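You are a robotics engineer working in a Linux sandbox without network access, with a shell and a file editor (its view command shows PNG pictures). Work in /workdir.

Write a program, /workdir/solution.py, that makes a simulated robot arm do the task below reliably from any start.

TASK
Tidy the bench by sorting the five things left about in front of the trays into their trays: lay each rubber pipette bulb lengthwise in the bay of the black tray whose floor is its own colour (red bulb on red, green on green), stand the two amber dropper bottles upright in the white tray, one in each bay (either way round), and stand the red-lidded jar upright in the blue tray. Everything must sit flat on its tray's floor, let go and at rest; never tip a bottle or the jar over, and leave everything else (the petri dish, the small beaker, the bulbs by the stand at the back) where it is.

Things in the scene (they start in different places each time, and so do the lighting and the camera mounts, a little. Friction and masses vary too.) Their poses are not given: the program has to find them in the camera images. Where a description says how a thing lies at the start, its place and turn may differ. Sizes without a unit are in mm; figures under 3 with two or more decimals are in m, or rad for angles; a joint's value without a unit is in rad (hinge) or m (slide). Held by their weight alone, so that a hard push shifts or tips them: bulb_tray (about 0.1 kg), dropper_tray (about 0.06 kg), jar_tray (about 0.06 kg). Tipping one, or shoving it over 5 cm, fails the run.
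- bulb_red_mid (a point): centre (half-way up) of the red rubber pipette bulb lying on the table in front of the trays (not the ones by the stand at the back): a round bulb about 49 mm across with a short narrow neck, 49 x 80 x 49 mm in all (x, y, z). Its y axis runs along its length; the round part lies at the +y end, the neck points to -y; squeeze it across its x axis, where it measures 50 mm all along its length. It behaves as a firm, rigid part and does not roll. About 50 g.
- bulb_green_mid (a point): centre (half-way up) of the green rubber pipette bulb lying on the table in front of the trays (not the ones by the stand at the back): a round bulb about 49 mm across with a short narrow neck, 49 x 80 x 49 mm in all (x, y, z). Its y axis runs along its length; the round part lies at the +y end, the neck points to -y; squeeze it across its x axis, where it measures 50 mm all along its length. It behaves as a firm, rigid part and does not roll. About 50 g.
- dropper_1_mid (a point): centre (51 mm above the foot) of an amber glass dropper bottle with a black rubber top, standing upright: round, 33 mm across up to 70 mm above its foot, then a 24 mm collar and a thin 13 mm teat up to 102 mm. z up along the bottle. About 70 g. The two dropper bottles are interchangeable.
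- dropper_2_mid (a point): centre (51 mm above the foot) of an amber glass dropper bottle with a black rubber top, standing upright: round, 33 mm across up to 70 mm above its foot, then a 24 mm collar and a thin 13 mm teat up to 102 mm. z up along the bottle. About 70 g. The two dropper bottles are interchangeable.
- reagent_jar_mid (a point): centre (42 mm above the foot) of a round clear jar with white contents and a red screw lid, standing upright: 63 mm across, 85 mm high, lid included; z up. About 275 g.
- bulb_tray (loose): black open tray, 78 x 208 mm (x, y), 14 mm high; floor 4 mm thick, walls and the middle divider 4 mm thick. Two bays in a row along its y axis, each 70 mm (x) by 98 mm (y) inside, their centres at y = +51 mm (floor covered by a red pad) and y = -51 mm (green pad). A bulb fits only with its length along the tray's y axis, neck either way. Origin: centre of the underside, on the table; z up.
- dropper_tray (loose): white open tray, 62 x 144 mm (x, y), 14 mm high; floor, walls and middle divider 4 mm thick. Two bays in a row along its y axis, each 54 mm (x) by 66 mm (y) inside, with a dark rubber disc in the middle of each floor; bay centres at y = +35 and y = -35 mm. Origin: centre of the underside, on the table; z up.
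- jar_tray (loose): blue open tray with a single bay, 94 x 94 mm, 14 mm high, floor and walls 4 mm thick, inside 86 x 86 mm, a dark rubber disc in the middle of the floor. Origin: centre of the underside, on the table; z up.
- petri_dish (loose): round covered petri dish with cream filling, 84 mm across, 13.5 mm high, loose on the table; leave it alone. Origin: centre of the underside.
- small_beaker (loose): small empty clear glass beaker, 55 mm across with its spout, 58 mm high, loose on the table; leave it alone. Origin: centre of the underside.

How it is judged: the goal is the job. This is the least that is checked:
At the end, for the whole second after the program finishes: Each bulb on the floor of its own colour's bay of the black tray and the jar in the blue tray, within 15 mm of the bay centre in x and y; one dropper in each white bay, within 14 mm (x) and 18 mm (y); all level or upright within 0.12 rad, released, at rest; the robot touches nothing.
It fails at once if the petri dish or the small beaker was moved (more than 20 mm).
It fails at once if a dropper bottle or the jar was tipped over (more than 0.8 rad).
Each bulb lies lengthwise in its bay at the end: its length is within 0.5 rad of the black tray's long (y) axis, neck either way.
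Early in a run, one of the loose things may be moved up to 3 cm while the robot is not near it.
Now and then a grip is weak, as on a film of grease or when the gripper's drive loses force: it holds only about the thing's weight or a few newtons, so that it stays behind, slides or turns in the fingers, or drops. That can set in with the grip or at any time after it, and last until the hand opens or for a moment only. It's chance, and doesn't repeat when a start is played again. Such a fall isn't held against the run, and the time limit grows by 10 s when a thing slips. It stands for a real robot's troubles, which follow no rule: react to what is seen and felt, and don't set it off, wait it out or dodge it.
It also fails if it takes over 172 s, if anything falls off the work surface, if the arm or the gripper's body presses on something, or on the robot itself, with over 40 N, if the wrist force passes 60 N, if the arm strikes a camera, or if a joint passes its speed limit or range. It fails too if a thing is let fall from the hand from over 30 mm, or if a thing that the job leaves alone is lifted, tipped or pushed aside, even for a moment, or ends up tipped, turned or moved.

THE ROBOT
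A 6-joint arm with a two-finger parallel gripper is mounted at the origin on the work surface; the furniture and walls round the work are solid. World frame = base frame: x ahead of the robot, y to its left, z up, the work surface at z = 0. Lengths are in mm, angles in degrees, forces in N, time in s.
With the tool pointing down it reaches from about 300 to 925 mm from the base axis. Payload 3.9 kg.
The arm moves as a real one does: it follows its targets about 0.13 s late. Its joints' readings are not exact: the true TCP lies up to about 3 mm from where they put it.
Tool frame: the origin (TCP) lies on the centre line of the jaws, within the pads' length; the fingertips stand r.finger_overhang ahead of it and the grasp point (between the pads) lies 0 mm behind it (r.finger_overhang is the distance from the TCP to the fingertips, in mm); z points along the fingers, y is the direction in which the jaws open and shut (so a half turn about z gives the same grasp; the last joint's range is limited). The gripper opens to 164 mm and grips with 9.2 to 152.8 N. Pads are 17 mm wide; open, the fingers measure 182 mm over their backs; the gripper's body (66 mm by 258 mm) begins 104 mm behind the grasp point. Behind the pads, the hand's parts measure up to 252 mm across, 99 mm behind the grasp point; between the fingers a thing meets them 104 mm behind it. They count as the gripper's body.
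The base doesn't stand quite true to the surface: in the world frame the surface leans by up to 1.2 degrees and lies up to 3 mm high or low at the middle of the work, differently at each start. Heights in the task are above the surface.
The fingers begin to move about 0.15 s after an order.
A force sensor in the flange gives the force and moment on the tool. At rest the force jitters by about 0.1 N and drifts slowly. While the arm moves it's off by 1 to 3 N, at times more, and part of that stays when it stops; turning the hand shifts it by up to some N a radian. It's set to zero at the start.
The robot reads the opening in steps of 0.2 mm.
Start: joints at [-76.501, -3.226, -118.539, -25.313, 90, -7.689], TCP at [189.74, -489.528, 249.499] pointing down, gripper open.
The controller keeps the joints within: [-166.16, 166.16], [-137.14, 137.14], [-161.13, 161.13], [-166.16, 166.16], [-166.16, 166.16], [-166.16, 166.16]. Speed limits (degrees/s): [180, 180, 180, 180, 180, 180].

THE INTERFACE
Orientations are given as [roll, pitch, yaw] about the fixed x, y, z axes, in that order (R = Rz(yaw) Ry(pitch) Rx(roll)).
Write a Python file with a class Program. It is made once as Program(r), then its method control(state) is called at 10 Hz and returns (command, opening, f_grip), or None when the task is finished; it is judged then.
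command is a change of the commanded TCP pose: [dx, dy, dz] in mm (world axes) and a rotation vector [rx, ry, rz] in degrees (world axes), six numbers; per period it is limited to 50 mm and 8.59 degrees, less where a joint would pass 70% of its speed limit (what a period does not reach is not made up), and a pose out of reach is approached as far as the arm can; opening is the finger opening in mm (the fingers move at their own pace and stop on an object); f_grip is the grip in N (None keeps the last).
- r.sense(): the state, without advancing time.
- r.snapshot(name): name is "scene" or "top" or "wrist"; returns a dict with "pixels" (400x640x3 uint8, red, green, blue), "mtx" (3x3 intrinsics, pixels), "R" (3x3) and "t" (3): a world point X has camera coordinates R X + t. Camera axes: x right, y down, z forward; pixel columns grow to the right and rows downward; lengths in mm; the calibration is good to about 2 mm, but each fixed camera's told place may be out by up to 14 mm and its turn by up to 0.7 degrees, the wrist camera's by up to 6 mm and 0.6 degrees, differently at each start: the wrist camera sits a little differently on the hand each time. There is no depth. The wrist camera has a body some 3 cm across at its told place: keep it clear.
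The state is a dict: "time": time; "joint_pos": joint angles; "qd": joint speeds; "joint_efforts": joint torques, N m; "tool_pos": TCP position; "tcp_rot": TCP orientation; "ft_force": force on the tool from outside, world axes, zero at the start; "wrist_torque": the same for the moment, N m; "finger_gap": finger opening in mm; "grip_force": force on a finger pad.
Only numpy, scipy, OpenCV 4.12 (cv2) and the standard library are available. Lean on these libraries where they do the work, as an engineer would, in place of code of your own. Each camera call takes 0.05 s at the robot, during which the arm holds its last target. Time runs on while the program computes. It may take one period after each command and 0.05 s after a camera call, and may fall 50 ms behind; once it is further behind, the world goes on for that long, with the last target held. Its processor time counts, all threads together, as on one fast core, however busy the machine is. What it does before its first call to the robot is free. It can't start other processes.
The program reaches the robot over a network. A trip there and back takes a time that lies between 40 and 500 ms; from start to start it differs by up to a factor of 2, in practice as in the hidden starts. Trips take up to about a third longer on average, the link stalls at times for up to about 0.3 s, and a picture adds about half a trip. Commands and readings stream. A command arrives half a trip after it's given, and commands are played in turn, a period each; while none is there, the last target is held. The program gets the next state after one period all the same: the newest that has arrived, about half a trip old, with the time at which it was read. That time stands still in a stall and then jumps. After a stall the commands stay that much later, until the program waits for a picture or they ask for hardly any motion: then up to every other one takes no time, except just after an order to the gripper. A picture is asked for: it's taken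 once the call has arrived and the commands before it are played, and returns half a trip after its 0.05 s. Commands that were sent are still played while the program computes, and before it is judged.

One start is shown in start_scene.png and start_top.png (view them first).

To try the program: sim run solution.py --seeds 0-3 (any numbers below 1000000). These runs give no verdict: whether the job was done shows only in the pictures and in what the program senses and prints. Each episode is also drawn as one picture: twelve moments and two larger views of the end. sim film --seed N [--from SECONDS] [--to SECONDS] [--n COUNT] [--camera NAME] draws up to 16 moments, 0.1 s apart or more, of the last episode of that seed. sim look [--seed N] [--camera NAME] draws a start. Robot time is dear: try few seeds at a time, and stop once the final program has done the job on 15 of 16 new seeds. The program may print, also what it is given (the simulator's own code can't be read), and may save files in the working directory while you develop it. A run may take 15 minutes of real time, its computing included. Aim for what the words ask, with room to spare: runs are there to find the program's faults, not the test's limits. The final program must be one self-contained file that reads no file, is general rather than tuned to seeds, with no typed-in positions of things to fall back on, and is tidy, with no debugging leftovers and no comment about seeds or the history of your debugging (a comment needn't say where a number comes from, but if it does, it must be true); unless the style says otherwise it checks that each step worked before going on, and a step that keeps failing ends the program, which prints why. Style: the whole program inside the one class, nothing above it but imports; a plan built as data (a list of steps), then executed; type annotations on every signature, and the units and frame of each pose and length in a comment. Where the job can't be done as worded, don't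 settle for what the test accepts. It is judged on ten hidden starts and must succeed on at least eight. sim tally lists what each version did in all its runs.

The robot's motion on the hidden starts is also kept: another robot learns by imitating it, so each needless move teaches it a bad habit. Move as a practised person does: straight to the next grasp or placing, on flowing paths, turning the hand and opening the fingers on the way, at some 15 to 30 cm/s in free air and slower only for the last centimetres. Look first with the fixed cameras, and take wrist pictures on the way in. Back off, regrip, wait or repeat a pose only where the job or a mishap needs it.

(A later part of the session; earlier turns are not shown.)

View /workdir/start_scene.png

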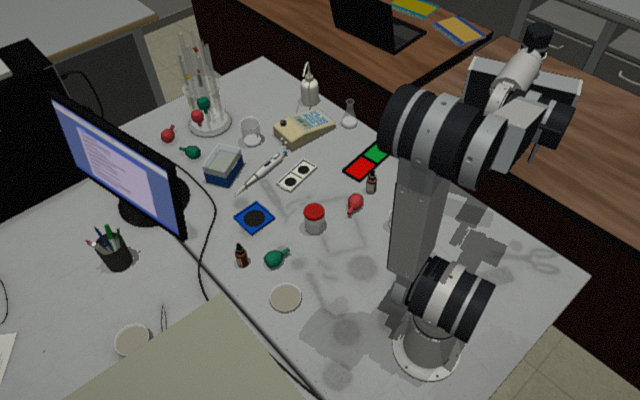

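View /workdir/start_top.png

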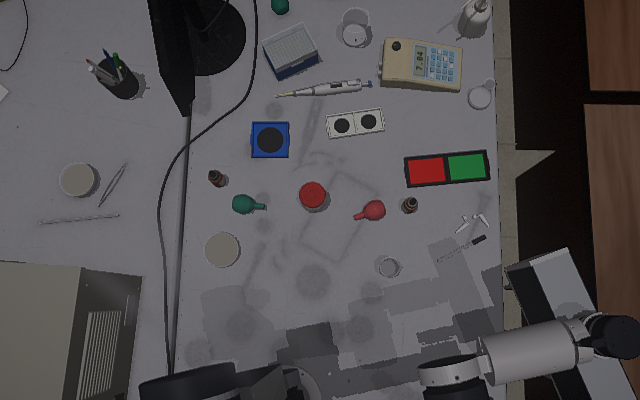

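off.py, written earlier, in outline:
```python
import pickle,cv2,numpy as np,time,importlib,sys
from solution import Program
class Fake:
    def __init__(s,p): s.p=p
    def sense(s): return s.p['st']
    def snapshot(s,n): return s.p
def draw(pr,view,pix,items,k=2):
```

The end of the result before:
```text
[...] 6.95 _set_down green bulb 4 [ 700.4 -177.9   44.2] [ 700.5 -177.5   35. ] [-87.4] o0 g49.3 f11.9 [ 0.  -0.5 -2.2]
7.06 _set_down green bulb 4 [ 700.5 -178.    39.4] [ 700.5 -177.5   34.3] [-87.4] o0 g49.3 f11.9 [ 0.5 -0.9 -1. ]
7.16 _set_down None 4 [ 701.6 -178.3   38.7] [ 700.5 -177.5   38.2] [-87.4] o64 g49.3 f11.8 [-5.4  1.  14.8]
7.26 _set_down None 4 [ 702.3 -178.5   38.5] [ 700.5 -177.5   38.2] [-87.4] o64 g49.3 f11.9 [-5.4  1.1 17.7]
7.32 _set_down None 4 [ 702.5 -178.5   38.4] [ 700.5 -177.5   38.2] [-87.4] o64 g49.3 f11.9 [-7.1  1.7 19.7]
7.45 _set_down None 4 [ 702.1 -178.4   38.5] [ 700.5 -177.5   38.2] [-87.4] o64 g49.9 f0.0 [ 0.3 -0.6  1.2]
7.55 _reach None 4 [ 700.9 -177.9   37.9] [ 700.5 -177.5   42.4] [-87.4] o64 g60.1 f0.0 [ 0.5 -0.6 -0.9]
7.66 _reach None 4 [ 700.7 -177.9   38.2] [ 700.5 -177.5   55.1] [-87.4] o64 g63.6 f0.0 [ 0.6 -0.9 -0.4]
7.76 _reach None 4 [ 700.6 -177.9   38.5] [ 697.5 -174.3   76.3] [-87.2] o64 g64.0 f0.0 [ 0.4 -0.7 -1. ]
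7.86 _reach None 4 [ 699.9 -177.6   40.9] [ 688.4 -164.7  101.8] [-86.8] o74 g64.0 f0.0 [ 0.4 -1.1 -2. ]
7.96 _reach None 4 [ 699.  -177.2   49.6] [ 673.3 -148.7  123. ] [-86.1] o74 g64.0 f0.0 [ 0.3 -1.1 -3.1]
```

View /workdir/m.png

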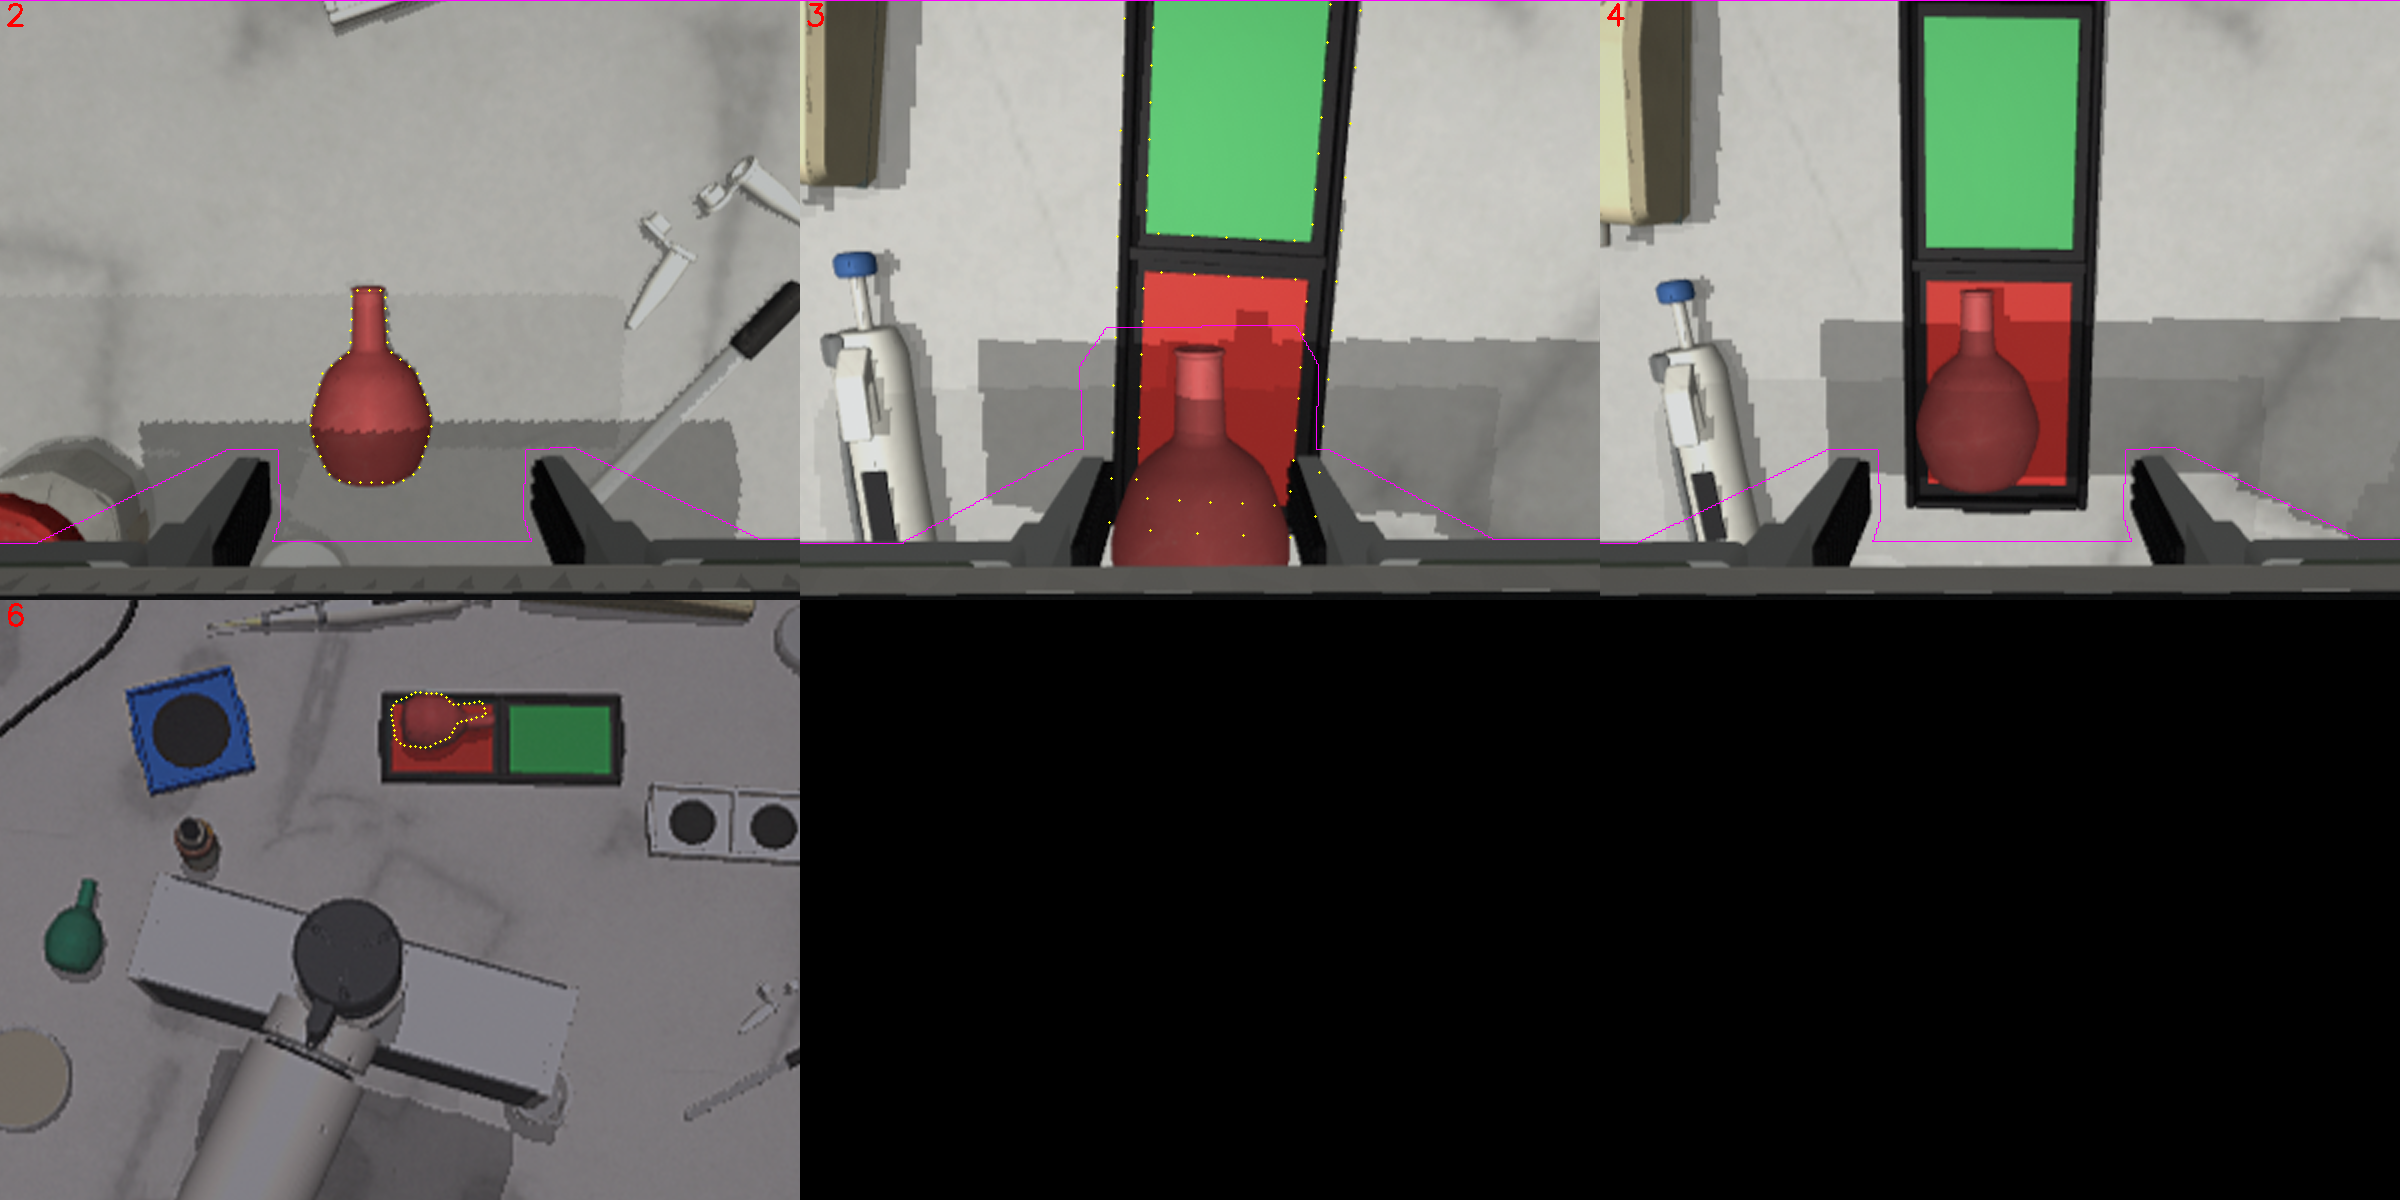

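```bash
cd /workdir; mkdir -p looks; for s in $(seq 100 159); do f=$(sim look --seed $s --camera top | awk '{print $2}'); mv $f looks/$s.png; done
cat > looks.py <<'E'
from off import *
import glob
P,L=pickle.load(open('d/r53509.pkl','rb'))
pr=Program(Fake(P[0])); cal=P[-1]['cal']; cam=pr._camera_error(False,cal)@pr._rigid(P[0]['R'],P[0]['t']); K=P[0]['mtx']
sift=cv2.SIFT_create(contrastThreshold=0.015); g=lambda a:cv2.cvtColor(a,cv2.COLOR_RGB2GRAY)
m=np.zeros((400,640),np.uint8); m[:110,240:500]=255; m[150:240,20:135]=255; m[200:270,440:495]=255; m[110:330,140:185]=255
k0,d0=sift.detectAndCompute(g(P[0]['pixels']),m); out=[]
for f in sorted(glob.glob('looks/*.png')):
    im=cv2.imread(f)[...,::-1].copy(); k,d=sift.detectAndCompute(g(im),None)
    ms=[a for a,b in cv2.BFMatcher().knnMatch(d0,d,2) if a.distance<.75*b.distance]
    p0=np.array([k0[a.queryIdx].pt for a in ms]); p1=np.array([k[a.trainIdx].pt for a in ms])
    C=-cam[:3,:3].T@cam[:3,3]; r=np.c_[p0,np.ones(len(p0))]@np.linalg.inv(K).T@cam[:3,:3]; X=C+r*((15-C[2])/r[:,2:])
    rv0=cv2.Rodrigues(cam[:3,:3])[0].ravel()
    def res(x):
        R=cv2.Rodrigues(rv0+x[:3])[0]; q=(X-C-x[3:])@R.T@K.T; return np.r_[(q[:,:2]/q[:,2:]-p1).ravel(),x[3:]/20]
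    from scipy.optimize import least_squares
    x=least_squares(res,np.zeros(6),loss='soft_l1',x_scale=[.01]*3+[10]*3).x; R=cv2.Rodrigues(rv0+x[:3])[0]
    p=dict(pixels=im,mtx=K,R=R,t=-R@(C+x[3:]),st=P[0]['st']); out.append(p)
pickle.dump(out,open('looks.pkl','wb'))
E
python3 looks.py; cat > looks2.py <<'E'
from off import *
A=np.full((700,1000,3),255,np.uint8); px=lambda x,y:(int(400-y),int(900-x)); Q={}
for n,p in enumerate(pickle.load(open('looks.pkl','rb'))):
    pr=Program(Fake(p)); om=pr._match
    def m(v,it,g):
        x=om(v,it,g); Q.setdefault(it.name,[]).append(x.quality if x else 0); return x
    pr._match=m
    miss=pr._survey('top',pr.trays+pr.things)
    if miss: print(100+n,[a.name for a in miss]); continue
    for b in pr.bays:
        s=pr._bay_spot(b); cv2.circle(A,px(*s[:2]),3,dict(red=(0,0,255),green=(0,160,0),dropper=(0,0,0),jar=(255,0,0))[b.kind],-1)
    for t,s in [(t,t.spot) for t in pr.things[:2]]+[(None,pr._bay_spot(pr.bays[0]))]:
        c=[complex(*s[:2])+np.exp(1j*s[2])*q for q in (129+33j,129-33j,-129-33j,-129+33j)]
        cv2.polylines(A,[np.array([px(q.real,q.imag) for q in c])],True,(200,200,200) if t else (150,150,255))
        d=min(abs(q-(685+250j)) for q in c)
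        if d<50: print(100+n,t and t.name,s,round(d))
    for t in pr.things: cv2.circle(A,px(*t.spot[:2]),2,(0,160,200),-1)
cv2.line(A,px(685,248),px(900,300),(0,0,0),3); cv2.circle(A,px(731,-442),25,(0,0,0))
cv2.imwrite('m.png',A); print({k:np.sort(v)[:3] for k,v in Q.items()})
E
python3 looks2.py
```

View /workdir/m.png

```text
100 ['red bulb']
106 ['blue tray']
110 ['dropper 2']
111 ['dropper 1', 'dropper 2']
115 ['dropper 2']
116 ['dropper 2']
121 green bulb [577.49 168.8    0.25] 19
151 ['green bulb', 'dropper 1', 'dropper 2']
154 green bulb [528.89 204.4    6.15] 38
156 ['blue tray']
{'black tray': array([0.79, 0.9 , 0.91]), 'white tray': array([0.93, 0.95, 0.96]), 'blue tray': array([0.  , 0.45, 0.68]), 'red bulb': array([0.  , 0.82, 0.85]), 'green bulb': array([0.  , 0.8 , 0.81]), 'dropper 1': array([0.48, 0.49, 0.76]), 'dropper 2': array([0.  , 0.48, 0.49]), 'jar': array([0.95, 0.96, 0.97])}
```

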